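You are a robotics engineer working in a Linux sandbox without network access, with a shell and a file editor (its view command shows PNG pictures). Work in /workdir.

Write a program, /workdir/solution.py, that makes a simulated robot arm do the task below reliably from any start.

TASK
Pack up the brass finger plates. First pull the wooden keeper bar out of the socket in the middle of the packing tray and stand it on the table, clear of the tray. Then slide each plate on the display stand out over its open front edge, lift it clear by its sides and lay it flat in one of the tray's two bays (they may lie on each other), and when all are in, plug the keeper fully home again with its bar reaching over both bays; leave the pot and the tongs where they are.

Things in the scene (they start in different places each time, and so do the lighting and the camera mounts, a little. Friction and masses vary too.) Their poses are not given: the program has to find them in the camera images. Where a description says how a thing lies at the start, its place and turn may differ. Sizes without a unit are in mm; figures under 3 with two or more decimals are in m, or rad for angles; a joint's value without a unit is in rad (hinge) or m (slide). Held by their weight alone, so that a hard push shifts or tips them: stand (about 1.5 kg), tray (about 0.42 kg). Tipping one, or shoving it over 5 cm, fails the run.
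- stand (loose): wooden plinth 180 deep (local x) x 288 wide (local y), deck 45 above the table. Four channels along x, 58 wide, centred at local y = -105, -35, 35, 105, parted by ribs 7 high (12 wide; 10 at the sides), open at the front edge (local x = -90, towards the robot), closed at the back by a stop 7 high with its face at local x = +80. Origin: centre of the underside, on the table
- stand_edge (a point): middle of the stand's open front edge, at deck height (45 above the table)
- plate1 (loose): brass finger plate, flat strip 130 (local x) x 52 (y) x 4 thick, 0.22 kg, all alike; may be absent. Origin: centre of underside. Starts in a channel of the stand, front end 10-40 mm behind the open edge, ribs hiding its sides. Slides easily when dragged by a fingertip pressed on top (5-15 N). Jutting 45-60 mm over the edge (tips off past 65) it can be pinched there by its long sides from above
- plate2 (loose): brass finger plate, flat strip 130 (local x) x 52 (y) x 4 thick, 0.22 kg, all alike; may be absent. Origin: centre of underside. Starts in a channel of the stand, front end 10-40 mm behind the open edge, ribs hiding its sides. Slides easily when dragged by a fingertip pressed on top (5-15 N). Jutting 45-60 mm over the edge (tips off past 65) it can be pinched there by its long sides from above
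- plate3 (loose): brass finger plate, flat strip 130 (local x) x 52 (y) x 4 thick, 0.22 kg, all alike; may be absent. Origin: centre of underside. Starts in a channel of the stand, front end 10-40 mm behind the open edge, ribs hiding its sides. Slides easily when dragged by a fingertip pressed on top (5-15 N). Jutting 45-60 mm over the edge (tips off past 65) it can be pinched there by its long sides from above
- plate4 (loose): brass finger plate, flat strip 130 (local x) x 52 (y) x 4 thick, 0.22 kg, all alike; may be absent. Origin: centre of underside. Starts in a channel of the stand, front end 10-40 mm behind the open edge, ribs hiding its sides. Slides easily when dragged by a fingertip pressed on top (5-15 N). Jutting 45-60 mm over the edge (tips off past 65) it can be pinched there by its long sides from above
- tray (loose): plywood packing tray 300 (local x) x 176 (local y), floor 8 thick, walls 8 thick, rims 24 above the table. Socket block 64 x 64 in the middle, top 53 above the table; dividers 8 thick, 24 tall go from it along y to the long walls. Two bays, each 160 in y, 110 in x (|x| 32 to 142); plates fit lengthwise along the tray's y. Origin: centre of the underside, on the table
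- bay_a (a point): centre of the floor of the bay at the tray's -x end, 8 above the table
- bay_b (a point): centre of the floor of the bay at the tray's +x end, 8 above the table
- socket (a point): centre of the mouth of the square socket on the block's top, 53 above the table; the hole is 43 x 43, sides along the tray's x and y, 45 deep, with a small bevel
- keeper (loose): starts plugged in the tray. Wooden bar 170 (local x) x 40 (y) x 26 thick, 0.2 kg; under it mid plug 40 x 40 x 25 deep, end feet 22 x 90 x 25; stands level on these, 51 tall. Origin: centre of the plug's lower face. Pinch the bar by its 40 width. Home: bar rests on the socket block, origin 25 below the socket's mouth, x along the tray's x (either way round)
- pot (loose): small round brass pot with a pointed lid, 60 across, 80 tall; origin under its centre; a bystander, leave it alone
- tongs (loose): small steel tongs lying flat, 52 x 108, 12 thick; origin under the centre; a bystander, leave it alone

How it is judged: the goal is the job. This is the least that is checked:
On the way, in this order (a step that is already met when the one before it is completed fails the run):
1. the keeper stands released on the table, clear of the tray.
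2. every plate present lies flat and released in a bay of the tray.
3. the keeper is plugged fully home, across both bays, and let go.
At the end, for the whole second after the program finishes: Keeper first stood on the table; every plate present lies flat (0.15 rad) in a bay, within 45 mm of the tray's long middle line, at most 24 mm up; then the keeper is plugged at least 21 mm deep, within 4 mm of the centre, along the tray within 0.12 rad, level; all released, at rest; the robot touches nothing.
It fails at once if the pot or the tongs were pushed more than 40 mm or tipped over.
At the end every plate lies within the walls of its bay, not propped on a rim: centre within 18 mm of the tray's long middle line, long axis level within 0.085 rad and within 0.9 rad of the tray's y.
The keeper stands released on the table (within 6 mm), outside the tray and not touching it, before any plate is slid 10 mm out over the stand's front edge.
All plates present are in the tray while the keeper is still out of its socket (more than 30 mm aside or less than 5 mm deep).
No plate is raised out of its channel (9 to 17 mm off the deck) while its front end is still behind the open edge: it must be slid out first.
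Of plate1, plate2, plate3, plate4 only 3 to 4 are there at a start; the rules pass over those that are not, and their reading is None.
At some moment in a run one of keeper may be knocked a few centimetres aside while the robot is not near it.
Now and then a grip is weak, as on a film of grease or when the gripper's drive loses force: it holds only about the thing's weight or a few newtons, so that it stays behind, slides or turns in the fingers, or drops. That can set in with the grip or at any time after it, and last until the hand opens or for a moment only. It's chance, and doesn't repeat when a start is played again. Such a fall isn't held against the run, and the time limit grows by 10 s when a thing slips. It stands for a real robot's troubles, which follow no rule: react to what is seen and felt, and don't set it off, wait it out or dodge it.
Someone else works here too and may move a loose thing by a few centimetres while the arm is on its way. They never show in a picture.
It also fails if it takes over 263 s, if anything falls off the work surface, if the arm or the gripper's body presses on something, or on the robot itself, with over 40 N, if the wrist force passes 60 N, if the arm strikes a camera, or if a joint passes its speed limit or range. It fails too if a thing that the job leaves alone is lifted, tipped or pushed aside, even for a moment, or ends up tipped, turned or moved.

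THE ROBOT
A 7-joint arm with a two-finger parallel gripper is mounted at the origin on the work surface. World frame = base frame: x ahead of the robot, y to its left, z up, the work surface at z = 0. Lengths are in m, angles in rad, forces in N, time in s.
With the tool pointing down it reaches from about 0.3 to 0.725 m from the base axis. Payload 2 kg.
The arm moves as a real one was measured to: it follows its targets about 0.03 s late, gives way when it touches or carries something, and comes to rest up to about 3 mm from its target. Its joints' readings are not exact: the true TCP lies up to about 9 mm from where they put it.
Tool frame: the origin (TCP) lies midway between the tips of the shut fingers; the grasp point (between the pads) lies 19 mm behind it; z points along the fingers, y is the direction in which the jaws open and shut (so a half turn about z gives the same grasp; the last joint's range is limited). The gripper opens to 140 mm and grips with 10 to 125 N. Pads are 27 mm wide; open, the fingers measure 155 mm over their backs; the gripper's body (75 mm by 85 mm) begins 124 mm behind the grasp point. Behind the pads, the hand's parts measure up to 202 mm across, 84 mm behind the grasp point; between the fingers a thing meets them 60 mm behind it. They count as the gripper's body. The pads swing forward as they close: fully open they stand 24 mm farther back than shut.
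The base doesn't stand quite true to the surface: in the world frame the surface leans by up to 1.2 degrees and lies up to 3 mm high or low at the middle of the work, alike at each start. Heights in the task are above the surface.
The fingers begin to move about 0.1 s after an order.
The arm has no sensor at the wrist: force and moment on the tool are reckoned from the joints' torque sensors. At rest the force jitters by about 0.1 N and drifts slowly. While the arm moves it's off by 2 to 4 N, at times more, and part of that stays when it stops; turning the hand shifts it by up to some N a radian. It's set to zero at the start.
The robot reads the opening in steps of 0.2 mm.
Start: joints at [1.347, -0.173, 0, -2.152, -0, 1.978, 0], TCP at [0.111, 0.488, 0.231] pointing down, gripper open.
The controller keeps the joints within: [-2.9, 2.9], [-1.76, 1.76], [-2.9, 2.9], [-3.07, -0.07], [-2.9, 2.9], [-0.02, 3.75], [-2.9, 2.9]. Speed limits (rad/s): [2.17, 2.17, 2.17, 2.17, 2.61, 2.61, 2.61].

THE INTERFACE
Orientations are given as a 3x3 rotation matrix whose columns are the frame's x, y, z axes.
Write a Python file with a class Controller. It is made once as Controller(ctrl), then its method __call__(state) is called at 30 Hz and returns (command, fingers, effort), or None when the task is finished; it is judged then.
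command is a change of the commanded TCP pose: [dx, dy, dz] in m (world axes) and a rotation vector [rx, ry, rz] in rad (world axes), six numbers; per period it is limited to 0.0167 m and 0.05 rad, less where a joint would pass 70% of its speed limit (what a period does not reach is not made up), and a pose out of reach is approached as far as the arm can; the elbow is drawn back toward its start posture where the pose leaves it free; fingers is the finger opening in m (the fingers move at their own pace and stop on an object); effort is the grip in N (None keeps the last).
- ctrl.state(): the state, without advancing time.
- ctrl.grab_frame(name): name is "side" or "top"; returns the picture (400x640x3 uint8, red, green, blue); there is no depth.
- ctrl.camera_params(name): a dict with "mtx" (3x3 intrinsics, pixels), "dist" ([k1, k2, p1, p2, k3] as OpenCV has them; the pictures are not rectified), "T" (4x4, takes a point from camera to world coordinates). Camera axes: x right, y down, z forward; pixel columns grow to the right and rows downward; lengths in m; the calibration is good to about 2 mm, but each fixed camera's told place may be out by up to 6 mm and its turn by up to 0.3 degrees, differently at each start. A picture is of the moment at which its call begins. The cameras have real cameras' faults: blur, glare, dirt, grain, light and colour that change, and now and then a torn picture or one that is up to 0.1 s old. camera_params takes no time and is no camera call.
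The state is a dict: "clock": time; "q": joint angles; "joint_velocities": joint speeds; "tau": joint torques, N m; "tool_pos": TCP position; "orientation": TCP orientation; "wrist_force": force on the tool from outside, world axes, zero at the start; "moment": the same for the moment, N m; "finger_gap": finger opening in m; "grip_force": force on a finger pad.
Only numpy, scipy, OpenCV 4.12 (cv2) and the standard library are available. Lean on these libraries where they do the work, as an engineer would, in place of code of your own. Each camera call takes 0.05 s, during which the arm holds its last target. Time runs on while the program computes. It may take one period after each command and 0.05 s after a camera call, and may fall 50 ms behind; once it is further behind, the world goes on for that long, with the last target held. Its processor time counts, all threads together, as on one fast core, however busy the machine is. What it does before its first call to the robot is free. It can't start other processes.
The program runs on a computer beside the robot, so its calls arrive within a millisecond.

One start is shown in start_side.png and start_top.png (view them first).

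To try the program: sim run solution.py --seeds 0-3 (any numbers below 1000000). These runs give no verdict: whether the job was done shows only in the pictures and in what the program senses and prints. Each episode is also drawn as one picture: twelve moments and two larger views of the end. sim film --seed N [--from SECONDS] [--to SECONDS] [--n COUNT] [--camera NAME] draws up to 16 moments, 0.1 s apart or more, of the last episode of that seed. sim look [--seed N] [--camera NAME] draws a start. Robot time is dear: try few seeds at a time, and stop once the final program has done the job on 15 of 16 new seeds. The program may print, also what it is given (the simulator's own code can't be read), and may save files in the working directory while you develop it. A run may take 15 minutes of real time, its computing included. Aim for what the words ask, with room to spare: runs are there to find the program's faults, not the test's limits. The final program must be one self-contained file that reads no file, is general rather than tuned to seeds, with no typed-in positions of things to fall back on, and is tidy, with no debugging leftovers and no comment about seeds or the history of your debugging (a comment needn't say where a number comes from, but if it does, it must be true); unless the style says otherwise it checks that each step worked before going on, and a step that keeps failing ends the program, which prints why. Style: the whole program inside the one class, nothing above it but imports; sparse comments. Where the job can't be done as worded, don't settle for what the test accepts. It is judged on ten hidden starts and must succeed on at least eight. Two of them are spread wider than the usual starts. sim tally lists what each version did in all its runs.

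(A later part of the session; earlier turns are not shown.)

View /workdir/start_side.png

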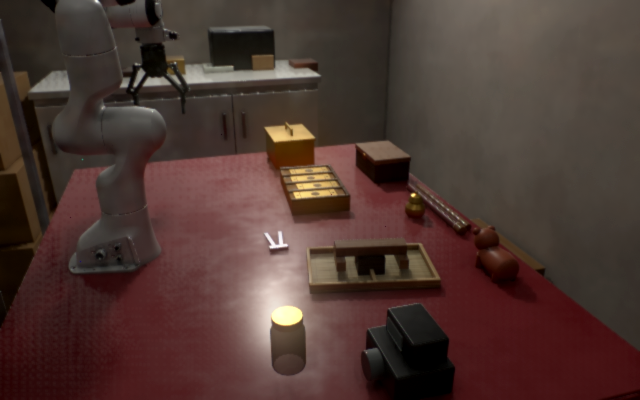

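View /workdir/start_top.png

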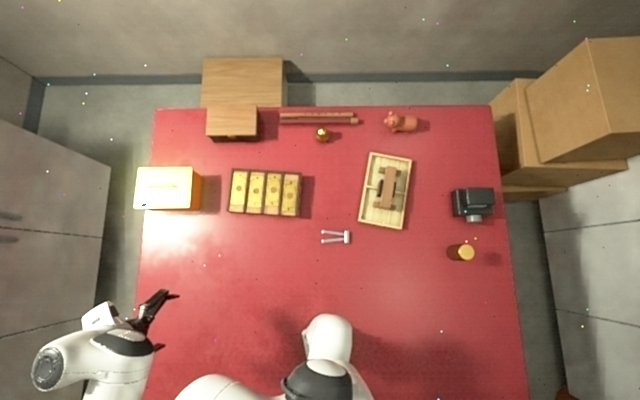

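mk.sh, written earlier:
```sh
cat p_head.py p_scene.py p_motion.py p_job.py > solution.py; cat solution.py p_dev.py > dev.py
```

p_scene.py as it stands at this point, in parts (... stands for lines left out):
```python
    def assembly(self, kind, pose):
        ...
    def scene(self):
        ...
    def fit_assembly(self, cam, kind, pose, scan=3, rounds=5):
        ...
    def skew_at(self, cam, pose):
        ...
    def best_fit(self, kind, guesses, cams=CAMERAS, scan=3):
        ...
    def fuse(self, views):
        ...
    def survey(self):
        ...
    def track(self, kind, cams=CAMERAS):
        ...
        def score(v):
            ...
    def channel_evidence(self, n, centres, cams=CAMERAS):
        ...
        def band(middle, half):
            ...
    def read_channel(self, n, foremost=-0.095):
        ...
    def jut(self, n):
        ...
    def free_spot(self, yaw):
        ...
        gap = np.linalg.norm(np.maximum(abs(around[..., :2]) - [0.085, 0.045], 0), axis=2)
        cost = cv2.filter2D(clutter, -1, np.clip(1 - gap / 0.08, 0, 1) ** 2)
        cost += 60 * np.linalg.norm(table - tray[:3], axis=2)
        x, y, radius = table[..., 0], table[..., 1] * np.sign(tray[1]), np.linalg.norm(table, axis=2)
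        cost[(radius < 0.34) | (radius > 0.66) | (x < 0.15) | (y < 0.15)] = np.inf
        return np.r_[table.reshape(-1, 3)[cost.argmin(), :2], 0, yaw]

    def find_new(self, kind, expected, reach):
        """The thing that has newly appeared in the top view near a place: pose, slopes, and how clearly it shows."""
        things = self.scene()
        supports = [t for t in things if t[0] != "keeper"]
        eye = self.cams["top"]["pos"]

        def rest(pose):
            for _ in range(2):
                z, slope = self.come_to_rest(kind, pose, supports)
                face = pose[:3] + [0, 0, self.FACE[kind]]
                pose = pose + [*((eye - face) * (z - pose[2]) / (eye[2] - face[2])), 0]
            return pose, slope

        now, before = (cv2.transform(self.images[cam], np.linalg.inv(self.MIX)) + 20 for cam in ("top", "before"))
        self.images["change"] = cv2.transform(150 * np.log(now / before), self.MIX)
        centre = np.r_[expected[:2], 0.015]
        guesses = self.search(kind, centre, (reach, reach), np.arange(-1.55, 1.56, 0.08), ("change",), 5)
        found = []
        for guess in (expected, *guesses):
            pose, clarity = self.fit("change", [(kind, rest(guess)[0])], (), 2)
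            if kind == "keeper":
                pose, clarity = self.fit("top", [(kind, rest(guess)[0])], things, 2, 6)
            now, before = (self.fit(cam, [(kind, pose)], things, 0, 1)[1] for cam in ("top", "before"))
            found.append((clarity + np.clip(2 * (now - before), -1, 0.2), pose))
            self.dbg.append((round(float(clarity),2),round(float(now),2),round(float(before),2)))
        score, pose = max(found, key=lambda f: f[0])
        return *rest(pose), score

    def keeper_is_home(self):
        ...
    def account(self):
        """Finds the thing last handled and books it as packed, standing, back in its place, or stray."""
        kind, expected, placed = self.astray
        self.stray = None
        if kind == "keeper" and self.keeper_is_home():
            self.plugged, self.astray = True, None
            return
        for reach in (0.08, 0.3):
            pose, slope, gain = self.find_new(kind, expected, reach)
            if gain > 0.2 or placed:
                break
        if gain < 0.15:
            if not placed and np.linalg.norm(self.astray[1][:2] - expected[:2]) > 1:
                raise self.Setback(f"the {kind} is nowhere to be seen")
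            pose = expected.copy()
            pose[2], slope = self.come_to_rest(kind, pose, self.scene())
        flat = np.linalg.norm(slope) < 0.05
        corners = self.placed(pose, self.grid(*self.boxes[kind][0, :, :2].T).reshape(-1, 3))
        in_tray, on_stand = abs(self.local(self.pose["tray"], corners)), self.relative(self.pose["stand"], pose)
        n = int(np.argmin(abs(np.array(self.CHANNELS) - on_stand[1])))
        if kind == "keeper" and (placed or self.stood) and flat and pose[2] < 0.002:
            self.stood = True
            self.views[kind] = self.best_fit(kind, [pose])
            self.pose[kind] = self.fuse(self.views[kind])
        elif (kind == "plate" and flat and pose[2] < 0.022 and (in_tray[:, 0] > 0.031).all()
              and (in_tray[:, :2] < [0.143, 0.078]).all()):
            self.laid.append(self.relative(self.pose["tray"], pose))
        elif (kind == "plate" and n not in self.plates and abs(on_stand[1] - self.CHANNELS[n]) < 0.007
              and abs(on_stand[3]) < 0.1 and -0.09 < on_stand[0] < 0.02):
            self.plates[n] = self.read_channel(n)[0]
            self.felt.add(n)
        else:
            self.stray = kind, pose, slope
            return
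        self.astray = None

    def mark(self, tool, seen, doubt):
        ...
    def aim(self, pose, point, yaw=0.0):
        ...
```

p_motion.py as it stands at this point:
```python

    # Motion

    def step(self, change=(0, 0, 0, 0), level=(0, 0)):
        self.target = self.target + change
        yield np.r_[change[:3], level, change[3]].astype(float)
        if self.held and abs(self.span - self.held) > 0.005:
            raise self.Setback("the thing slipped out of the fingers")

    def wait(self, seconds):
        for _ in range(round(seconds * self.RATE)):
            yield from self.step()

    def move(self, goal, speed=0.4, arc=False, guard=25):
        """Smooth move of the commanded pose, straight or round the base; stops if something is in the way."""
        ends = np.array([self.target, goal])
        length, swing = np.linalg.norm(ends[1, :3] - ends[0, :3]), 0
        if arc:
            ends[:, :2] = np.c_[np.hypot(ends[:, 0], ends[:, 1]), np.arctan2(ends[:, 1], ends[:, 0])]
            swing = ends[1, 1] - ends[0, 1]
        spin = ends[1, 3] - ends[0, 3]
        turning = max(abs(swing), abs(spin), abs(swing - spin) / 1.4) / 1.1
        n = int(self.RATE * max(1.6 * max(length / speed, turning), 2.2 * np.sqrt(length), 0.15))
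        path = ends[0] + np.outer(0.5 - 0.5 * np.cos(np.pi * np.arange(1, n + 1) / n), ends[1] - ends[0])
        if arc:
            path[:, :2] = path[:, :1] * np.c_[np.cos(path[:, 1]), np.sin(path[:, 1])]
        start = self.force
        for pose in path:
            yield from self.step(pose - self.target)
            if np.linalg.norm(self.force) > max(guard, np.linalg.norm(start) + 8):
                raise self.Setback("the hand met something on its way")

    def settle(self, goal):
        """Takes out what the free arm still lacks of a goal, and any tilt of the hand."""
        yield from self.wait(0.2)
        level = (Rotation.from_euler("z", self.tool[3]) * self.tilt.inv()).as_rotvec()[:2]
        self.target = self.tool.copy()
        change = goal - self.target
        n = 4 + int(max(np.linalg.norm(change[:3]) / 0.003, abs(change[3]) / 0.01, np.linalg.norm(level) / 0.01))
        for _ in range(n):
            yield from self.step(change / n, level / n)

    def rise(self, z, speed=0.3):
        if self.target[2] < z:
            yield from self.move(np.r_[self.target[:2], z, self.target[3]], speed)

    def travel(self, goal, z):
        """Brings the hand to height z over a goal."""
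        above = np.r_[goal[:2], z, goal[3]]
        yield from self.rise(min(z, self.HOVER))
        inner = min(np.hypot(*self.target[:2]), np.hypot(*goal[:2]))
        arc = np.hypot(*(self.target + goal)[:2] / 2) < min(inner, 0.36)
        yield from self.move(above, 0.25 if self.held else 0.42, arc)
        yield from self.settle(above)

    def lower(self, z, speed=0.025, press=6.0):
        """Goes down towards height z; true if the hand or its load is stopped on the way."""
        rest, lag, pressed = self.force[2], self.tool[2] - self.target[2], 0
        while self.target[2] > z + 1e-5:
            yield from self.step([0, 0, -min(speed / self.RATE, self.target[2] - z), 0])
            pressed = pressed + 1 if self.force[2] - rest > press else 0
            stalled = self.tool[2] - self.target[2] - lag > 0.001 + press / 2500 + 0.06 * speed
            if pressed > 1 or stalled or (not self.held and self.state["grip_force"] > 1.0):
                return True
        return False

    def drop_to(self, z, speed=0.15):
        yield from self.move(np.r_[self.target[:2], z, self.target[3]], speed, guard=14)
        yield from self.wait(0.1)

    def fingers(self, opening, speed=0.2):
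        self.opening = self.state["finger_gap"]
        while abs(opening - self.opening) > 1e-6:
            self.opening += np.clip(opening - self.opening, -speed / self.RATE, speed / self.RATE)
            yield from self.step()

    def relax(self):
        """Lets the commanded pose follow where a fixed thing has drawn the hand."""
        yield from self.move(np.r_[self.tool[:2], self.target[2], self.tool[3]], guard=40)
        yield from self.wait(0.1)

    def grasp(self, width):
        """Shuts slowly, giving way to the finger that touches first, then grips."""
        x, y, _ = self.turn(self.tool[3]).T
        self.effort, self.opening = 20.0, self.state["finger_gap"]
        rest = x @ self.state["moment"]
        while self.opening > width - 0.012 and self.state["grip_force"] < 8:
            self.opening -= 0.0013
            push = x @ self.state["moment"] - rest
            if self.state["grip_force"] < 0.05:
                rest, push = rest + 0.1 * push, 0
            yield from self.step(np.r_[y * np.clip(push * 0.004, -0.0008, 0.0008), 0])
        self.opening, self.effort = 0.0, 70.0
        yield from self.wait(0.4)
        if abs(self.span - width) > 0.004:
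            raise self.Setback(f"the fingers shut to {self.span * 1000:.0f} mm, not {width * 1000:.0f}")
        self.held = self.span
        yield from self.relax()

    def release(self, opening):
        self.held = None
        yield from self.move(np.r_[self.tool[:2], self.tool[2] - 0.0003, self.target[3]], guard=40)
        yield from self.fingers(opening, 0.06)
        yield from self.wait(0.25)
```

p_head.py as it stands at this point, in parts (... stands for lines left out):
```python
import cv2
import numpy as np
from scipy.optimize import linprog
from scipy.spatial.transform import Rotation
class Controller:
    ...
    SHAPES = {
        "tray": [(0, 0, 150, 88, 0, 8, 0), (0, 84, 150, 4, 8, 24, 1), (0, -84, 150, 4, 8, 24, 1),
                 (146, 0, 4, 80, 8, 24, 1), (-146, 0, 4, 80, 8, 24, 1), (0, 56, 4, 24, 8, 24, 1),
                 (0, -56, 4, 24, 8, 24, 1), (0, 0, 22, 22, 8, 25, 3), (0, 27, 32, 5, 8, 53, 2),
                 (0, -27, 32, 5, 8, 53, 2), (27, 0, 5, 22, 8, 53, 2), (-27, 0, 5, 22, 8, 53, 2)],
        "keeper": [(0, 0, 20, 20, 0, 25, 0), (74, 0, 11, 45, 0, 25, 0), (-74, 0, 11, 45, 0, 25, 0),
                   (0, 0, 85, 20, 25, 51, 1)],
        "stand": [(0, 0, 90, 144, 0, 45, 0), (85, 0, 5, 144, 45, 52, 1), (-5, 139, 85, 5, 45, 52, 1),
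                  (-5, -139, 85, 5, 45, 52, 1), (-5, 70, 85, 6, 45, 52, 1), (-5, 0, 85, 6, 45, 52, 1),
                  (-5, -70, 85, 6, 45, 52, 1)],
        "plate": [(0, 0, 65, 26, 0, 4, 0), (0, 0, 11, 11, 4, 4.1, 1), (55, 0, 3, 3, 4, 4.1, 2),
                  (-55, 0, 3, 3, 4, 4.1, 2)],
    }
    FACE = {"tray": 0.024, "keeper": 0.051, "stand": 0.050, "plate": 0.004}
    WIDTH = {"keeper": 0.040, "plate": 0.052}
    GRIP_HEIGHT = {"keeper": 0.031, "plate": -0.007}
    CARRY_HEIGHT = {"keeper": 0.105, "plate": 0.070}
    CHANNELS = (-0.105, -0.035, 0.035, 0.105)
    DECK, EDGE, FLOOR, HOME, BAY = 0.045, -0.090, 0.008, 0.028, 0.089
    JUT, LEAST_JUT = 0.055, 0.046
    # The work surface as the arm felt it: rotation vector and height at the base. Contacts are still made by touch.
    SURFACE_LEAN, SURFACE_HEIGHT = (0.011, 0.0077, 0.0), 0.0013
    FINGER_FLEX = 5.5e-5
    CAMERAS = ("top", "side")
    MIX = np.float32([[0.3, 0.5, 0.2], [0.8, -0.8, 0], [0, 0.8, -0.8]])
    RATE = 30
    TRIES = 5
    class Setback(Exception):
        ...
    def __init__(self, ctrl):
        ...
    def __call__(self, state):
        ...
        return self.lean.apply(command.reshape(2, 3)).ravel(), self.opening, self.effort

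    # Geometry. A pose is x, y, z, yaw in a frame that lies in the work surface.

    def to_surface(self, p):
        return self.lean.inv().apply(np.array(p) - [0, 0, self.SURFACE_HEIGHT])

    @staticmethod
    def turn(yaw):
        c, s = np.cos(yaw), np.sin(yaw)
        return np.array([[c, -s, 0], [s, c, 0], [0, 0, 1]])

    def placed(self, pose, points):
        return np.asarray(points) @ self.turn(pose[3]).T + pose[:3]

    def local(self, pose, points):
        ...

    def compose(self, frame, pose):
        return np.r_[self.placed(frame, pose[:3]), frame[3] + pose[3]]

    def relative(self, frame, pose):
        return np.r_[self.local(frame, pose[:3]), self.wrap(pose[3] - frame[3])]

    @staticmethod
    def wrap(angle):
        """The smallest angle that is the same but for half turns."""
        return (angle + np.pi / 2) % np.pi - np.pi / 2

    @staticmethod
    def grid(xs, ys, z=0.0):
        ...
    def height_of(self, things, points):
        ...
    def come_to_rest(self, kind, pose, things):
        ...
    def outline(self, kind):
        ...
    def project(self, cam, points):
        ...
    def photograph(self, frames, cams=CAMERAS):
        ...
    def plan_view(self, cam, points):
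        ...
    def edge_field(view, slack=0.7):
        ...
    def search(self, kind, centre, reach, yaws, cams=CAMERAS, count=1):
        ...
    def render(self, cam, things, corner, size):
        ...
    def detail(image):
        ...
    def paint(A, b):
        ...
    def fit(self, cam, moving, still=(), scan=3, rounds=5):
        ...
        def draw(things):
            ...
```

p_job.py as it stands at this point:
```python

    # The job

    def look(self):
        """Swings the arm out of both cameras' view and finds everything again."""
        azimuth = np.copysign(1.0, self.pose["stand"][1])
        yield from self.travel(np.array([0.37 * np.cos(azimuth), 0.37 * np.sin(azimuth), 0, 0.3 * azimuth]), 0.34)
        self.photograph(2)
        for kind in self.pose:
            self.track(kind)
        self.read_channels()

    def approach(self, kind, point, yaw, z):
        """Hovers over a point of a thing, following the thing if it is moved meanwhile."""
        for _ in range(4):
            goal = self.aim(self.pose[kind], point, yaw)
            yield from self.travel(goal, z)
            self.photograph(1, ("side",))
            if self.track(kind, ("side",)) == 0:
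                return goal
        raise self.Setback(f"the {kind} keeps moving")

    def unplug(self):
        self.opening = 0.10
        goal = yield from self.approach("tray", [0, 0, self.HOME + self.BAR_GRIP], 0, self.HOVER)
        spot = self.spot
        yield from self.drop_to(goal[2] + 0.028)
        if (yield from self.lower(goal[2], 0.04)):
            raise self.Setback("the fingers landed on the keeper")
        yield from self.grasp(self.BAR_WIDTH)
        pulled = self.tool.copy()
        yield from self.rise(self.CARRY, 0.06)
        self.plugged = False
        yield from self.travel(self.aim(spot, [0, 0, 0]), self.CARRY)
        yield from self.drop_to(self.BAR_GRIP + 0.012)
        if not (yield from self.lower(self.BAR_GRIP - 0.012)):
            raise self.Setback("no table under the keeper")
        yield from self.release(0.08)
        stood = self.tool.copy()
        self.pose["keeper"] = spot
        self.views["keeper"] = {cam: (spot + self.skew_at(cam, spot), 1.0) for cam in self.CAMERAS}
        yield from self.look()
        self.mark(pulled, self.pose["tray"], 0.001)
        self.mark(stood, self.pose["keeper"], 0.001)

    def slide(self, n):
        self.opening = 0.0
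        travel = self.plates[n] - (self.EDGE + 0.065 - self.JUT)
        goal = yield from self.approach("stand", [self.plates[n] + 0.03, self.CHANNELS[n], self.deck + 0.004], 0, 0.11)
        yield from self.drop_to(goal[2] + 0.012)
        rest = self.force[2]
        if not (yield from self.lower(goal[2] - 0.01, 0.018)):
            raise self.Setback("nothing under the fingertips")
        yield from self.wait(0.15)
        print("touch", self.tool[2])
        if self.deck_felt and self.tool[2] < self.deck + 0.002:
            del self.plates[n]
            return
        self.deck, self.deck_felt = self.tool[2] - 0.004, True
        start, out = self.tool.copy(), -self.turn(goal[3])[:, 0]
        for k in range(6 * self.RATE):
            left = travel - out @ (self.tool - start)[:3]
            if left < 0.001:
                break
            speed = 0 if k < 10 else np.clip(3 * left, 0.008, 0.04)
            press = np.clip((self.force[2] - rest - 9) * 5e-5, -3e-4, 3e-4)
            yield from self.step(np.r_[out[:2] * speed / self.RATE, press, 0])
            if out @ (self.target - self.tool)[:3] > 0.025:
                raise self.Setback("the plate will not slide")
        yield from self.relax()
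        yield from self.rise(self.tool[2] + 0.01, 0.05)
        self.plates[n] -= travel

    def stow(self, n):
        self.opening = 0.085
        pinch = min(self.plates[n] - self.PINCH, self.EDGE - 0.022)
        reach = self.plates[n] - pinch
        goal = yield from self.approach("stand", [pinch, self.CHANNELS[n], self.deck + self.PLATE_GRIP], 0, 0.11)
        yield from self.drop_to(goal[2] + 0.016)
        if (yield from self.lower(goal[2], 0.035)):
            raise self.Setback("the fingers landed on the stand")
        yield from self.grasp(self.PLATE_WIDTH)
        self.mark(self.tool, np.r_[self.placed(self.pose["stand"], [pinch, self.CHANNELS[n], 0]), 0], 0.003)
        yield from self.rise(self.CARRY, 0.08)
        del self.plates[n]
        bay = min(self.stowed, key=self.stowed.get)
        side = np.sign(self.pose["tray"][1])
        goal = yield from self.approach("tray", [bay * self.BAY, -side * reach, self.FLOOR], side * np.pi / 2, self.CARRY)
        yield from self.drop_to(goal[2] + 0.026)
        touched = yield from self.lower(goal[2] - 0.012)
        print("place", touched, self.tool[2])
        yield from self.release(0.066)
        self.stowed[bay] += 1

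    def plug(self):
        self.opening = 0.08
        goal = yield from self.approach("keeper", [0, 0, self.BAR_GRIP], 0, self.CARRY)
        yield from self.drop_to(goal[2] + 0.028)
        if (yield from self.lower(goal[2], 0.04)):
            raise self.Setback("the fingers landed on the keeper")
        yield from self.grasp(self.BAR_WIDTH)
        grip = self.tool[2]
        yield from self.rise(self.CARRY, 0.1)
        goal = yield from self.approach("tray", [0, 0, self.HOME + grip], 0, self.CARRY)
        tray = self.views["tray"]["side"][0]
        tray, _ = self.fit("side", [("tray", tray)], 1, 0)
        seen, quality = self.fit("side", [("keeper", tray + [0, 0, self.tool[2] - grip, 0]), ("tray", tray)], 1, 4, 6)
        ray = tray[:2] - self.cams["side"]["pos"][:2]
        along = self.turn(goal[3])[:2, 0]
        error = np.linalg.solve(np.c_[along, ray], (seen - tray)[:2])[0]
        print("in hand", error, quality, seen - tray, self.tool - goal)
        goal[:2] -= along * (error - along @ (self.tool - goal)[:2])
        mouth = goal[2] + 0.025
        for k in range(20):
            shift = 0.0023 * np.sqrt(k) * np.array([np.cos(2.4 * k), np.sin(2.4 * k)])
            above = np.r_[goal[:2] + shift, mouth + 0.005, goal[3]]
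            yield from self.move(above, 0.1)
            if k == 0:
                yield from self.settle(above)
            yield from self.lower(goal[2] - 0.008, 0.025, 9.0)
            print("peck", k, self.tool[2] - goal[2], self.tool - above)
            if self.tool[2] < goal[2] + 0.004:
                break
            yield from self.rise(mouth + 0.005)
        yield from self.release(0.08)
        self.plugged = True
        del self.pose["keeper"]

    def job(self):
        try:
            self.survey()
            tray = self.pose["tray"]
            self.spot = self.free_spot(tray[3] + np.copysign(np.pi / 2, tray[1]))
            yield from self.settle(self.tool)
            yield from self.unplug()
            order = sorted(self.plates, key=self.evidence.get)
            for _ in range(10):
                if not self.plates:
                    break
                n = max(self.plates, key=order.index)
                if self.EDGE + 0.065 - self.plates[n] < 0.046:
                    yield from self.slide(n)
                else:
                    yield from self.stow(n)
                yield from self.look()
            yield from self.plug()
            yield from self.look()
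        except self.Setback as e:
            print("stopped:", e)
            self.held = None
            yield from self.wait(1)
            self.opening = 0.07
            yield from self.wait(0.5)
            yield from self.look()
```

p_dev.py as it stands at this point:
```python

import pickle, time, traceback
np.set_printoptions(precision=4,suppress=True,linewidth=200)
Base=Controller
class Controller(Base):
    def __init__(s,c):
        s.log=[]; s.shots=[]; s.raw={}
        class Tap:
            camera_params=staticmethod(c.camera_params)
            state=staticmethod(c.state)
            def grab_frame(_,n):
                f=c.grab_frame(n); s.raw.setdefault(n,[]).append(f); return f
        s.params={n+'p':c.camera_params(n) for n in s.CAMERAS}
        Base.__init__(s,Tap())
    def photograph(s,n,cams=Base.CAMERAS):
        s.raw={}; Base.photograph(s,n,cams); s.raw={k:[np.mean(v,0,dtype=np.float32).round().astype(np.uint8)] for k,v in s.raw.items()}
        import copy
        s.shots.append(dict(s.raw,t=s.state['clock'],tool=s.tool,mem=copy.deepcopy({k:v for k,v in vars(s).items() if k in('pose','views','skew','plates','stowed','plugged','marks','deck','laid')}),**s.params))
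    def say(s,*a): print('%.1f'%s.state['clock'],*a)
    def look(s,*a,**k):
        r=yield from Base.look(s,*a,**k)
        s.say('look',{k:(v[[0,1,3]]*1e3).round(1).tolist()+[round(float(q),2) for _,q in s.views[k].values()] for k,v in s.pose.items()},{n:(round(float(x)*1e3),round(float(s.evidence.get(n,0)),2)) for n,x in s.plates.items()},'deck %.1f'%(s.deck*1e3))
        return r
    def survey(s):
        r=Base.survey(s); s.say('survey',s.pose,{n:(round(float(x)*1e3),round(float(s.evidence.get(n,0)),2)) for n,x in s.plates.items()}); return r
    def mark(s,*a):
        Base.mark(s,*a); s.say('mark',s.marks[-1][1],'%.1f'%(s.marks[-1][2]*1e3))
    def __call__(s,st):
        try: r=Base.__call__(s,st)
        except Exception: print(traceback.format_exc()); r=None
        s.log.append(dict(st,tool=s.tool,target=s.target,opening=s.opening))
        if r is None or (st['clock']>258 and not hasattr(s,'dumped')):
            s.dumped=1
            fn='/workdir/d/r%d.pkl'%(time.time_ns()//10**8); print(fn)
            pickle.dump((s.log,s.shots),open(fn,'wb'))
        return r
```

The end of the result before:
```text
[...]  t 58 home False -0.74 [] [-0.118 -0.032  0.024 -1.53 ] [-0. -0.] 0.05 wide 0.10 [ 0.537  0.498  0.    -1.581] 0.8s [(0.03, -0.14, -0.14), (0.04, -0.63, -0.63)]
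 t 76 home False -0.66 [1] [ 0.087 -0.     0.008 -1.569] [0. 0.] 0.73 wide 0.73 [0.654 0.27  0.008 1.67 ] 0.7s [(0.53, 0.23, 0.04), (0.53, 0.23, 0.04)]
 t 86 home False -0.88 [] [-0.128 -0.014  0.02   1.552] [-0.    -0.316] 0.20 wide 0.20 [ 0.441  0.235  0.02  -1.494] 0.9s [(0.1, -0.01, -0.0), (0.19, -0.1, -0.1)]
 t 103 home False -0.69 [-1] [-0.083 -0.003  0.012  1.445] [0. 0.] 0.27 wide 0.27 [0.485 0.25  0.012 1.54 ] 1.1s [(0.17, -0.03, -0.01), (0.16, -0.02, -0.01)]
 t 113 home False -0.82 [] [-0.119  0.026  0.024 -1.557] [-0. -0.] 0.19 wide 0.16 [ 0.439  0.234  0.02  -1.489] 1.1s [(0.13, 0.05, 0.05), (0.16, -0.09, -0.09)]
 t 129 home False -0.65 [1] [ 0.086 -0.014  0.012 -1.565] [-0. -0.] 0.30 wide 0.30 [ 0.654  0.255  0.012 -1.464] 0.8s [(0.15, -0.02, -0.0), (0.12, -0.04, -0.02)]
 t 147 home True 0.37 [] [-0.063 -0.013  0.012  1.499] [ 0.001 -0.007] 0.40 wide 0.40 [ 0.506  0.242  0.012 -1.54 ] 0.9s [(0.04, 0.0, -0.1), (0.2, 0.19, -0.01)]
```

```bash
cd /workdir; python3 - <<'E'
s=open('p_head.py').read()
a=s.index("        self.astray = None"); b=s.index("        self.opening, self.effort =")
s=s[:a]+'''        self.load = None  # kind of the thing that has been handled and not yet seen in a proper place
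        self.origin = self.expected = self.grip_offset = None
        self.delivered = False
        self.stray = None  # pose and slopes of the load where it lies
        self.deck, self.tries, self.reach = self.DECK, 0, 0.0
        self.held = self.target = None
'''+s[b:]
s=s.replace('''    @staticmethod
    def grid(''','''    def facing(self, pose):
        """The same pose, turned by half turns to suit the wrist."""
        azimuth = np.arctan2(pose[1], pose[0])
        return np.r_[pose[:3], azimuth + self.wrap(pose[3] - azimuth)]

    @staticmethod
    def grid(''')
open('p_head.py','w').write(s)

s=open('p_scene.py').read()
a=s.index("    def find_new"); b=s.index("    def mark")
s=s[:a]+'''    def appearance(self, kind, pose):
        """How much better the top picture shows a thing at a pose than the earlier one did."""
        now, before = (self.fit(cam, [(kind, pose)], self.scene(), 0, 1)[1] for cam in ("top", "before"))
        return now - before

    def find_load(self, reach):
        """The likeliest pose of the load near where it was let go or lost, and a score for it."""
        kind, things, eye = self.load, self.scene(), self.cams["top"]["pos"]
        now, before = (cv2.transform(self.images[cam], np.linalg.inv(self.MIX)) + 20 for cam in ("top", "before"))
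        change = cv2.transform(150 * np.log(now / before), self.MIX)
        self.images["change"] = change - np.median(change[::4, ::4], axis=(0, 1))

        def rested(pose):
            for _ in range(2):
                z, _ = self.come_to_rest(kind, pose, [t for t in things if t[0] != "keeper"])
                face = pose[:3] + [0, 0, self.FACE[kind]]
                pose = pose + [*((eye - face) * (z - pose[2]) / (eye[2] - face[2])), 0]
            return pose

        centre, yaws = np.r_[self.expected[:2], 0.015], np.arange(-1.55, 1.56, 0.08)
        guesses = [self.expected, *self.search(kind, centre, (reach, reach), yaws, ("change",), 5)]
        found = []
        for guess in guesses + [self.origin] * (kind == "keeper"):
            if kind == "keeper":
                pose, score = self.fit("top", [(kind, rested(guess))], things, 2, 6)
            else:
                pose, score = self.fit("change", [(kind, rested(guess))], (), 2)
                patch = self.placed(pose, self.grid(np.linspace(-0.06, 0.06, 15), np.linspace(-0.02, 0.02, 5)))
                contrast = np.linalg.norm(self.plan_view("change", patch), axis=2).mean()
                score = (score + np.clip(2 * self.appearance(kind, pose), -1, 0.2)) * min(contrast / 20, 1)
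            found.append((score, pose))
        score, pose = max(found, key=lambda f: f[0])
        return rested(pose), score

    def locate_load(self):
        clear = 0.2 if self.load == "keeper" else 0.33
        pose, score = self.find_load(0.08)
        if score > clear:
            return pose
        if self.delivered:
            return self.expected
        # A plate that stayed where it was, or fell squarely on another, hardly changes the picture.
        for unchanged in (self.origin, *(p for kind, p in self.assembly("tray", self.pose["tray"]) if kind == self.load)):
            if np.linalg.norm((unchanged - self.expected)[:2]) < 0.04 and self.appearance(self.load, unchanged) > -0.12:
                return unchanged
        pose, score = self.find_load(0.25)
        if score < 0.5 * clear:
            raise self.Setback(f"the {self.load} is nowhere to be seen")
        return pose

    def keeper_is_home(self):
        tray = self.views["tray"]["side"][0]
        home = tray + [0, 0, self.HOME, 0]
        seen, quality = self.fit("side", [("keeper", home)], self.assembly("tray", tray))
        return quality > 0.15 and np.linalg.norm((seen - home) * [1, 0.5, 0, 0.05]) < 0.006

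    def account(self):
        """Books the load as plugged, standing, packed or back in a channel; or else as lying astray."""
        kind, self.stray = self.load, None
        if kind == "keeper" and self.keeper_is_home():
            self.plugged, self.load = True, None
            return
        pose = self.facing(self.locate_load())
        pose[2], slope = self.come_to_rest(kind, pose, [t for t in self.scene() if t[0] != "keeper"])
        flat = np.linalg.norm(slope) < 0.05
        corners = self.placed(pose, self.grid(*self.boxes[kind][0, :, :2].T).reshape(-1, 3))
        in_tray, on_stand = abs(self.local(self.pose["tray"], corners)), self.relative(self.pose["stand"], pose)
        n = int(np.argmin(abs(np.array(self.CHANNELS) - on_stand[1])))
        as_put = self.delivered and np.linalg.norm((pose - self.expected)[:2]) < 0.025
        if kind == "keeper" and (as_put or self.stood) and flat and pose[2] < 0.002:
            self.stood = True
            self.views[kind] = self.best_fit(kind, [pose])
            self.pose[kind] = self.fuse(self.views[kind])
        elif (kind == "plate" and flat and pose[2] < 0.022 and (in_tray[:, 0] > 0.031).all()
              and (in_tray[:, :2] < [0.143, 0.078]).all()):
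            self.laid.append(self.relative(self.pose["tray"], pose))
        elif (kind == "plate" and n not in self.plates and abs(on_stand[1] - self.CHANNELS[n]) < 0.007
              and abs(on_stand[3]) < 0.1 and -0.09 < on_stand[0] < 0.02):
            self.plates[n], self.evidence[n] = self.read_channel(n)
            self.felt.add(n)
        else:
            self.stray = pose, slope
            return
        self.load = None

'''+s[b:]
open('p_scene.py','w').write(s)

s=open('p_motion.py').read()
s=s.replace('''        if self.held and abs(self.span - self.held) > 0.005:
            raise self.Setback("the thing slipped out of the fingers")
''','''        if self.held:
            self.expected = self.compose(self.tool, self.grip_offset)
            if abs(self.span - self.held) > 0.005:
                self.held = None
                raise self.Setback(f"the {self.load} slipped out of the fingers")
''')
s=s.replace("arc=False, guard=25):","arc=False, guard=12):").replace('''        start = self.force
''','').replace("if np.linalg.norm(self.force) > max(guard, np.linalg.norm(start) + 8):","if np.linalg.norm(self.force - self.steady_force) > guard or np.linalg.norm(self.force) > 35:")
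s=s.replace("""        yield from self.move(above, 0.25 if self.held else 0.42, arc)""","""        yield from self.move(above, 0.25 if self.held else 0.42, arc, 8 if self.held else 12)""")
s=s.replace("speed, guard=14)","speed)").replace("self.target[3]], speed)\n\n    def travel","self.target[3]], speed, guard=25)\n\n    def travel")
a=s.index("    def fingers"); b=s.index("    def relax")
s=s[:a]+s[b:]
a=s.index("    def grasp")
s=s[:a]+'''    def grasp(self, kind, pose):
        """Shuts slowly on a thing seen at a pose, giving way to the finger that touches first, then grips."""
        self.load, self.origin, self.expected, self.delivered = kind, pose, pose, False
        x, y, _ = self.turn(self.tool[3]).T
        self.effort, self.opening = 20.0, self.state["finger_gap"]
        rest = x @ self.state["moment"]
        while self.opening > self.WIDTH[kind] - 0.012 and self.state["grip_force"] < 8:
            self.opening -= 0.0013
            push = x @ self.state["moment"] - rest
            if self.state["grip_force"] < 0.05:
                rest, push = rest + 0.1 * push, 0
            yield from self.step(np.r_[y * np.clip(push * 0.004, -0.0008, 0.0008), 0])
        self.opening, self.effort = 0.0, 70.0
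        yield from self.wait(0.4)
        if abs(self.span - self.WIDTH[kind]) > 0.006:
            raise self.Setback(f"the fingers shut to {self.span * 1000:.0f} mm, which is not the {kind}'s width")
        if self.state["grip_force"] < 0.5 * self.effort:
            raise self.Setback("the grip is weak")
        self.held, self.grip_offset = self.span, self.relative(self.tool, pose)
        yield from self.relax()

    def release(self, clearance):
        """Takes the load off the arm, opens slowly, and rises clear."""
        self.held = None
        yield from self.move(self.tool - [0, 0, 0.0003, 0], guard=40)
        self.opening, opening = self.state["finger_gap"], self.span + clearance
        while self.opening < opening:
            self.opening += 0.002
            yield from self.step()
        yield from self.wait(0.25)
        yield from self.rise(self.HOVER_HEIGHT)
'''
s=s.replace("self.HOVER))","self.HOVER_HEIGHT))")
open('p_motion.py','w').write(s)
s=open('p_head.py').read()
s=s.replace("    CHANNELS = (","    HOVER_HEIGHT = 0.14\n    CHANNELS = (")
open('p_head.py','w').write(s)
E
cat > p_job.py <<'E'

    # The job

    def look(self):
        """Swings the arm out of both cameras' view and finds everything again."""
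        azimuth = np.copysign(1.0, self.pose["stand"][1])
        yield from self.travel(np.array([0.37 * np.cos(azimuth), 0.37 * np.sin(azimuth), 0, 0.3 * azimuth]), 0.34)
        self.photograph(2)
        for kind in self.pose:
            self.track(kind)
        for n in self.plates:
            self.plates[n], self.evidence[n] = self.read_channel(n)
        if self.load:
            self.account()
        if not self.load and all(self.evidence[n] > 1.2 for n in self.felt & set(self.plates)):
            self.images["before"] = self.images["top"]

    def approach(self, kind, point, z, yaw=0.0):
        """Hovers over a point of a thing, following the thing if it is moved meanwhile."""
        for _ in range(4):
            goal = self.aim(self.pose[kind], point, yaw)
            yield from self.travel(goal, z)
            self.photograph(1, ("side",))
            if not self.track(kind, ("side",)):
                return goal
        raise self.Setback(f"the {kind} keeps moving")

    def approach_plate(self, n, x, z):
        goal = yield from self.approach("stand", [x, self.CHANNELS[n], z], 0.11)
        centres = np.r_[np.arange(-0.095, 0.0165, 0.001), self.plates[n]]
        evidence = self.channel_evidence(n, centres, ("side",))
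        moved = evidence.max() > evidence[-1] + 0.35 and abs(centres[evidence.argmax()] - centres[-1]) > 0.008
        if moved and not self.tries:
            raise self.Setback("the plate has been moved")
        return goal

    def straddle(self, goal, margin):
        """Lowers the open fingers on both sides of a thing."""
        yield from self.drop_to(goal[2] + margin)
        if (yield from self.lower(goal[2], 0.04)):
            raise self.Setback("the fingers landed on something")

    def put_aside(self, droop=0.0):
        """Sets the load on a clear part of the table; droop allows for its hanging aslant."""
        spot = self.facing(self.free_spot(self.pose["tray"][3] + np.pi / 2))
        carry, rest = self.CARRY_HEIGHT[self.load] + droop, max(self.GRIP_HEIGHT[self.load], 0)
        yield from self.rise(carry, 0.07)
        yield from self.travel(self.aim(spot, [-self.reach, 0, 0]), carry)
        yield from self.drop_to(rest + droop + 0.014)
        yield from self.lower(rest - 0.012)
        if self.tool[2] > rest + 0.008:
            # One end has touched first: a light grip lets the load swing level.
            self.effort = 10.0
            yield from self.wait(0.2)
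            yield from self.lower(rest - 0.012)
        self.expected, self.delivered, tool = spot, True, self.tool.copy()
        yield from self.release(0.04)
        return tool

    def stand_keeper(self, droop=0.0):
        first = not self.stood
        tool = yield from self.put_aside(droop)
        yield from self.look()
        if first and self.stood:
            self.mark(tool, self.pose["keeper"], 0.001)

    def unplug(self):
        self.opening, self.reach = 0.10, 0.0
        goal = yield from self.approach("tray", [0, 0, self.HOME + self.GRIP_HEIGHT["keeper"]], self.HOVER_HEIGHT)
        yield from self.straddle(goal, 0.028)
        tray, self.plugged = self.pose["tray"], False
        yield from self.grasp("keeper", tray + [0, 0, self.HOME, 0])
        tool = self.tool.copy()
        self.mark(tool, tray, 0.005)
        yield from self.stand_keeper()
        if np.linalg.norm((self.pose["tray"] - tray)[:2]) < 0.012:
            self.marks.pop(-1 - self.stood)
            self.mark(tool, self.pose["tray"], 0.001)

    def slide(self, n):
        self.opening = 0.0
        goal = yield from self.approach_plate(n, self.plates[n] + 0.03, self.deck + 0.004)
        yield from self.drop_to(goal[2] + 0.012)
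        rest = self.force[2]
        touched = yield from self.lower(goal[2] - 0.01, 0.018)
        yield from self.wait(0.15)
        if not touched or (self.felt and self.tool[2] > goal[2] + 0.002):
            raise self.Setback("the fingertips did not land in the channel")
        if self.felt and self.tool[2] < goal[2] - 0.002:
            del self.plates[n]
            if n in self.felt:
                self.load, self.delivered = "plate", False
                self.origin = self.expected = self.compose(self.pose["stand"], [-0.16, self.CHANNELS[n], 0, 0])
            yield from self.look()
            return
        self.felt.add(n)
        self.deck, start, out = self.tool[2] - 0.004, self.tool.copy(), -self.turn(goal[3])[:, 0]
        for k in range(6 * self.RATE):
            left = self.JUT - self.jut(n) - out @ (self.tool - start)[:3]
            if left < 0.001:
                break
            speed = 0 if k < 10 else np.clip(3 * left, 0.008, 0.04)
            press = np.clip((self.force[2] - rest - 9 - self.tries) * 5e-5, -3e-4, 3e-4)
            yield from self.step(np.r_[out[:2] * speed / self.RATE, press, 0])
            if out @ (self.target - self.tool)[:3] > 0.025:
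                raise self.Setback("the plate will not slide")
        self.plates[n] -= out @ (self.tool - start)[:3]
        yield from self.relax()
        yield from self.rise(self.tool[2] + 0.01, 0.05)
        yield from self.look()

    def stow(self, n):
        self.opening = 0.085
        pinch = min(self.plates[n] - 0.036, self.EDGE - 0.022) - 0.003 * self.tries
        self.reach = self.plates[n] - pinch
        goal = yield from self.approach_plate(n, pinch, self.deck + self.GRIP_HEIGHT["plate"])
        yield from self.straddle(goal, 0.016)
        plate = self.compose(self.pose["stand"], [self.plates.pop(n), self.CHANNELS[n], self.DECK, 0])
        yield from self.grasp("plate", plate)
        self.mark(self.tool, self.compose(plate, [-self.reach, 0, 0, 0]), 0.003)
        yield from self.lay()

    def lay(self):
        """Lays the held plate in the emptier bay; a plate lying askew, or a bay hard to reach, counts for more."""
        tray, carry = self.pose["tray"], self.CARRY_HEIGHT["plate"]

        def burden(x):
            there = [p for p in self.laid if p[0] * x > 0]
            askew = any(abs(p[0] - x) > 0.012 or abs(p[3]) < 1.35 for p in there)
            return len(there) + 3 * askew + 4 * (np.linalg.norm(self.placed(tray, [x, 0, 0])) > 0.77)

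        x, side = min((-self.BAY, self.BAY), key=burden), np.sign(tray[1])
        yield from self.rise(carry, 0.07)
        if x > 0 and self.local(tray, self.tool[:3])[0] < 0:
            yield from self.travel(self.aim(tray, [0, -side * self.reach, 0], side * np.pi / 2), carry)
        goal = yield from self.approach("tray", [x, -side * self.reach, self.FLOOR], carry, side * np.pi / 2)
        yield from self.drop_to(0.034)
        if not (yield from self.lower(goal[2] - 0.012)):
            raise self.Setback("the bay's floor was not felt")
        stack = self.FLOOR + 0.004 * sum(p[0] * x > 0 for p in self.laid)
        if self.tool[2] > stack + 0.006:
            raise self.Setback("the plate caught on the tray")
        self.expected, self.delivered = self.compose(self.pose["tray"], [x, 0, stack, np.pi / 2]), True
        yield from self.release(0.014)
        yield from self.look()

    def retrieve(self):
        """Picks up the load from where it fell, at the place where the fingers can go deepest beside it."""
        kind, (pose, slope) = self.load, self.stray
        half = self.WIDTH[kind] / 2
        self.opening = 2 * half + (0.04 if kind == "keeper" else 0.022)
        across = np.linspace(half, self.opening / 2 + 0.01, 8)

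        def cost(x):
            depths = [pose[2] + slope @ [x, s * half]
                      - self.height_of(self.scene(), self.placed(pose, self.grid(x + np.linspace(-0.017, 0.017, 9), s * across))).max()
                      for s in (-1, 1)]
            return 0.05 * abs(x - 0.03 * np.sin(2 * self.tries)) - min(*depths, 0)

        x = 0.0 if kind == "keeper" else min(np.linspace(-0.045, 0.045, 19), key=cost)
        underside = pose[2] + slope[0] * x
        goal = self.aim(pose, [x, 0, slope[0] * x - abs(slope[1]) * half + self.GRIP_HEIGHT[kind]])
        yield from self.travel(goal, max(self.CARRY_HEIGHT[kind], underside + self.FACE[kind] + 0.04))
        yield from self.drop_to(underside + self.FACE[kind] + 0.014)
        if (yield from self.lower(goal[2] - 0.002)):
            if self.tool[2] > underside + self.FACE[kind] - 0.002:
                raise self.Setback("the fingers landed on something")
            # The fingertips swing forward as they shut.
            yield from self.move(self.tool + [0, 0, 0.003, 0], guard=40)
        self.reach = -x
        yield from self.grasp(kind, pose)
        droop = abs(slope) @ [0.1, 0.045]
        if kind == "keeper":
            yield from self.stand_keeper(droop)
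        elif droop > 0.006:
            yield from self.put_aside(droop)
            yield from self.look()
        else:
            yield from self.lay()

    def keeper_in_hand(self, goal, grip):
        """How far along its bar the held keeper is from the socket, as the side camera sees both."""
        tray, along = self.views["tray"]["side"][0], self.turn(goal[3])[:, 0]
        fits = [self.fit("side", [("keeper", tray + [*(shift * along[:2]), self.tool[2] - grip, 0])],
                         self.assembly("tray", tray), 4, 6) for shift in (0, -0.02, 0.02)]
        seen, quality = max(fits, key=lambda f: f[1])
        ray = tray[:2] - self.cams["side"]["pos"][:2]
        return np.linalg.solve(np.c_[along[:2], ray], (seen - tray)[:2])[0] if quality > 0.15 else 0.0

    def plug(self):
        self.opening, self.reach, carry = 0.085, 0.0, self.CARRY_HEIGHT["keeper"]
        goal = yield from self.approach("keeper", [0, 0, self.GRIP_HEIGHT["keeper"]], carry)
        yield from self.straddle(goal, 0.028)
        yield from self.grasp("keeper", self.pose.pop("keeper"))
        grip = self.tool[2]
        yield from self.rise(carry, 0.1)
        goal = yield from self.approach("tray", [0, 0, self.HOME + grip], carry)
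        along = self.turn(goal[3])[:2, 0]
        goal[:2] += along * (along @ (self.tool - goal)[:2] - self.keeper_in_hand(goal, grip))
        # The plug is offered at points on a widening spiral until it goes in.
        for k in range(20):
            above = goal + [*(0.0023 * np.sqrt(k) * self.turn(2.4 * k)[:2, 0]), 0.030, 0]
            yield from self.move(above, 0.1, guard=25)
            if k == 0:
                yield from self.settle(above)
            yield from self.lower(goal[2] - 0.008, 0.025, 9.0)
            if self.tool[2] < goal[2] + 0.003:
                break
            yield from self.move(self.tool * [1, 1, 0, 1] + [0, 0, above[2], 0], 0.1, guard=25)
        else:
            raise self.Setback("the plug does not find the socket")
        yield from self.release(0.04)
        yield from self.look()

    def back_off(self):
        yield from self.put_aside(0.03) if self.held else self.release(0.014)
        yield from self.look()

    def next_step(self):
        if self.load:
            return f"picking up the {self.load}", self.retrieve()
        if self.plugged:
            return ("pulling the keeper", self.unplug()) if self.plates else None
        if not self.plates:
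            return "plugging the keeper", self.plug()
        n = max(self.plates, key=lambda n: (self.jut(n) > 0 and n in self.felt, self.evidence[n]))
        if self.jut(n) < self.LEAST_JUT or n not in self.felt:
            return f"sliding out the plate in channel {n + 1}", self.slide(n)
        return f"packing the plate from channel {n + 1}", self.stow(n)

    def job(self):
        if not self.survey():
            print("Stopped: the tray and the stand cannot be made out.")
            return
        yield from self.settle(self.tool)
        attempts, trouble = Counter(), None
        while step := ("backing off", self.back_off()) if trouble else self.next_step():
            name, action = step
            self.tries = attempts[name, len(self.laid)]
            attempts[name, len(self.laid)] += 1
            if self.tries >= self.TRIES * (2 if trouble else 1):
                print(f"Stopped: {name} keeps failing.")
                return
            try:
                yield from action
                trouble = None
            except self.Setback as setback:
                trouble = setback
                print(f"{self.state['clock']:.0f} s, {name}: {setback}")
        print(f"Done: {len(self.laid)} plates packed and the keeper home.")
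E
sed -i '1i from collections import Counter\n' p_head.py
python3 - <<'E'
s=open('/workdir/p_dev.py').read()
s=s.replace("'laid')","'laid','load','origin','expected','delivered','evidence','felt')")
s=s.replace("        r=yield from Base.look(s,*a,**k)\n","        r=yield from Base.look(s,*a,**k)\n        if s.quiet==(len(s.laid),s.load,s.plugged,[round(x*200) for p in s.pose.values() for x in p[:2]]): s.say(' ',{n:(round(float(x)*1e3),round(float(s.evidence[n]),2)) for n,x in s.plates.items() if x<-0.02 or len(s.plates)<2}); return r\n        s.quiet=(len(s.laid),s.load,s.plugged,[round(x*200) for p in s.pose.values() for x in p[:2]])\n")
s=s.replace(",{n:(round(float(x)*1e3),round(float(s.evidence.get(n,0)),2)) for n,x in s.plates.items()},'deck %.1f'%(s.deck*1e3))",",'laid',(s.laid[-1]*1e3).round() if s.laid else None,s.stray or '',{n:round(float(x)*1e3) for n,x in s.plates.items() if x<-0.02})")
s=s.replace("s.log=[];","s.quiet=None; s.log=[];").replace("(v[[0,1,3]]*1e3).round(1).tolist()","(v[[0,1,3]]*1e3).round().astype(int).tolist()")
s=s.replace("    def __call__",'''    def find_load(s,r):
        p,q=Base.find_load(s,r)
        if not s.delivered or q<0.33: s.say('  find',s.load,r,p,'%.2f'%q,'exp',s.expected)
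        return p,q
    def keeper_in_hand(s,*a):
        e=Base.keeper_in_hand(s,*a); s.say('  in hand %.1f'%(e*1e3)); return e
    def lower(s,z,speed=0.025,press=6.0):
        r=yield from Base.lower(s,z,speed,press)
        if press==9: s.say('  peck %.1f'%((s.tool[2]-z-0.008)*1e3))
        return r
    def track(s,kind,cams=Base.CAMERAS):
        o=s.pose[kind]; r=Base.track(s,kind,cams)
        if r and len(cams)==1: s.say('  MOVED',kind,s.pose[kind]-o)
        return r
    def __call__''').replace("Base.mark(s,*a); s.say('mark',s.marks[-1][1],'%.1f'%(s.marks[-1][2]*1e3))","Base.mark(s,*a)\n        if a[2]<0.002: s.say('  mark %.1f'%(s.marks[-1][2]*1e3))")
s=s.replace("print(fn)","print(fn,'weak at',[round(l['clock'],1) for a,l in zip(s.log,s.log[1:]) if l['held'] and a['grip_force']>45>l['grip_force']])").replace("opening=s.opening))","opening=s.opening,held=s.held))")
open('/workdir/p_dev.py','w').write(s)
E
sh mk.sh; mkdir -p old; mv d/r* old/; time sim run dev.py --seeds 4,6,8,11
```

```text
seed 4: ran (99.68 s, 7.78 s of it while the program computed)
  peaks (forces smoothed over 0.04 s; joint_speed as a share of its limit): {'wrist_N': 19.37, 'joint_speed': 0.47}
  printed:
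    0.0 survey {'tray': array([ 0.4865, -0.1442,  0.    , -0.1668]), 'stand': array([ 0.5403,  0.3096,  0.    , -0.4301])} {0: (1, 2.77), 1: (7, 2.86), 2: (11, 2.86), 3: (11, 3.21)}
    20.6 look {'tray': [487, -143, -168, 0.48, 0.4], 'stand': [540, 310, -430, 0.6, 0.48], 'keeper': [148, -310, -1743, 0.53, 0.37]} laid None  {}
    20.6   mark 1.3
    20.6   mark -4.7
    31.3 look {'tray': [487, -142, -168, 0.45, 0.4], 'stand': [541, 310, -439, 0.59, 0.51], 'keeper': [148, -311, -1744, 0.53, 0.38]} laid None  {1: -79}
    41 s, packing the plate from channel 2: the plate caught on the tray
    54.4 look {'tray': [487, -142, -169, 0.46, 0.4], 'stand': [540, 309, -432, 0.58, 0.47], 'keeper': [148, -311, -1744, 0.53, 0.38]} laid None (array([ 0.1487, -0.589 , -0.    , -1.7257]), array([0., 0.])) {}
    58 s, picking up the plate: the hand met something on its way
    62.8   {}
    66 s, picking up the plate: the hand met something on its way
    71.6   {}
    75 s, picking up the plate: the hand met something on its way
    80.0   {}
    84 s, picking up the plate: the hand met something on its way
    88.4   {}
    92 s, picking up the plate: the hand met something on its way
    97.4   {}
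    Stopped: picking up the plate keeps failing.
    /workdir/d/r17992345080.pkl weak at []
seed 6: ran (187.94 s, 9.53 s of it while the program computed)
  peaks (forces smoothed over 0.04 s; joint_speed as a share of its limit): {'wrist_N': 13.04, 'joint_speed': 0.44}; upsets: ['keeper knocked at 15.9 s']
  printed:
    0.0 survey {'tray': array([0.4845, 0.3561, 0.    , 0.2301]), 'stand': array([ 0.4656, -0.1987,  0.    ,  0.0687])} {0: (1, 1.82), 1: (7, 1.92), 2: (13, 0.49), 3: (-11, 1.71)}
    18.5 look {'tray': [485, 356, 231, 0.48, 0.57], 'stand': [466, -199, 72, 0.58, 0.51]} laid None (array([ 0.2018,  0.3459, -0.    ,  1.8077]), array([0., 0.])) {}
    18.5   mark -3.0
    37.9 look {'tray': [485, 356, 231, 0.47, 0.58], 'stand': [466, -199, 73, 0.57, 0.51], 'keeper': [296, 582, 1814, 0.52, 0.45]} laid None  {2: -21}
    37.9   mark -9.6
    48.4   {1: (-80, 1.7)}
    59 s, packing the plate from channel 2: the plate caught on the tray
    69.9 look {'tray': [485, 356, 231, 0.48, 0.57], 'stand': [466, -199, 73, 0.57, 0.55], 'keeper': [296, 582, 1810, 0.52, 0.47]} laid None (array([ 0.216 ,  0.2779, -0.    ,  1.8077]), array([0., 0.])) {2: -23}
    81 s, picking up the plate: the plate caught on the tray
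    93.3   {2: (-22, 0.31)}
    106 s, picking up the plate: the plate caught on the tray
    116.6   {}
    128 s, picking up the plate: the plate caught on the tray
    139.6   {}
    152 s, picking up the plate: the plate caught on the tray
    162.8   {}
    174 s, picking up the plate: the plate caught on the tray
    185.8   {2: (-21, 0.26)}
    Stopped: picking up the plate keeps failing.
    /workdir/d/r17992346968.pkl weak at []
seed 8: ran (186.72 s, 9.97 s of it while the program computed)
  peaks (forces smoothed over 0.04 s; joint_speed as a share of its limit): {'wrist_N': 10.38, 'joint_speed': 0.41}; upsets: ['keeper knocked at 25.6 s']
  printed:
    0.0 survey {'tray': array([ 0.4563,  0.1927,  0.    , -0.2083]), 'stand': array([ 0.6043, -0.1946,  0.    ,  0.4678])} {0: (3, 1.68), 1: (-2, 1.86), 2: (-11, 2.07), 3: (-14, 0.25)}
    19.1 look {'tray': [456, 193, -208, 0.47, 0.47], 'stand': [604, -195, 467, 0.64, 0.5], 'keeper': [185, 290, 1378, 0.59, 0.49]} laid None  {}
    19.1   mark -0.1
    19.1   mark -0.6
    30.3 look {'tray': [456, 193, -208, 0.48, 0.47], 'stand': [604, -195, 469, 0.64, 0.51], 'keeper': [209, 325, 1380, 0.56, 0.5]} laid None  {2: -78}
    41 s, packing the plate from channel 3: the plate caught on the tray
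    53.5 look {'tray': [456, 193, -208, 0.48, 0.47], 'stand': [604, -195, 467, 0.65, 0.5], 'keeper': [209, 325, 1379, 0.57, 0.49]} laid None (array([ 0.2037,  0.6001, -0.    ,  1.3566]), array([0., 0.])) {}
    67 s, picking up the plate: the plate caught on the tray
    79.5   {}
    93 s, picking up the plate: the plate caught on the tray
    106.0   {}
    120 s, picking up the plate: the plate caught on the tray
    132.0   {}
    145 s, picking up the plate: the plate caught on the tray
    157.8   {}
    172 s, picking up the plate: the plate caught on the tray
    184.4   {}
    Stopped: picking up the plate keeps failing.
    /workdir/d/r17992346944.pkl weak at []
seed 11: ran (98.37 s, 6.74 s of it while the program computed)
  peaks (forces smoothed over 0.04 s; joint_speed as a share of its limit): {'wrist_N': 19.92, 'joint_speed': 0.48}; upsets: ['keeper knocked at 28.3 s']
  printed:
    0.0 survey {'tray': array([ 0.5347, -0.237 ,  0.    , -0.182 ]), 'stand': array([ 0.531 ,  0.2508,  0.    , -0.1843])} {0: (2, 1.96), 1: (-6, 1.54), 2: (0, 1.7), 3: (-8, 1.22)}
    20.3 look {'tray': [535, -237, -182, 0.52, 0.43], 'stand': [531, 250, -184, 0.35, 0.36], 'keeper': [170, -303, -1756, 0.59, 0.54]} laid None  {}
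    20.3   mark 3.2
    20.3   mark -4.2
    31.1 look {'tray': [535, -237, -183, 0.56, 0.44], 'stand': [532, 251, -188, 0.48, 0.34], 'keeper': [152, -271, -1756, 0.57, 0.51]} laid None  {0: -77}
    40 s, packing the plate from channel 1: the plate caught on the tray
    43 s, backing off: the hand met something on its way
    44 s, backing off: the hand met something on its way
    53.4 look {'tray': [535, -237, -183, 0.55, 0.43], 'stand': [532, 250, -185, 0.47, 0.35], 'keeper': [152, -271, -1756, 0.57, 0.51]} laid None (array([ 0.1512, -0.5882, -0.    , -1.7265]), array([0., 0.])) {}
    57 s, picking up the plate: the hand met something on its way
    61.9   {}
    65 s, picking up the plate: the hand met something on its way
    70.5   {}
    74 s, picking up the plate: the hand met something on its way
    78.9   {}
    83 s, picking up the plate: the hand met something on its way
    87.5   {}
    91 s, picking up the plate: the hand met something on its way
    96.4   {}
    Stopped: picking up the plate keeps failing.
    /workdir/d/r17992345077.pkl weak at []
seed 4 drawn, picture: /workdir/pics/film_38_4.png
seed 6 drawn, picture: /workdir/pics/film_38_6.png
seed 8 drawn, picture: /workdir/pics/film_38_8.png
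seed 11 drawn, picture: /workdir/pics/film_38_11.png
4 run

real	6m46.670s
user	0m0.054s
sys	0m0.012s
```

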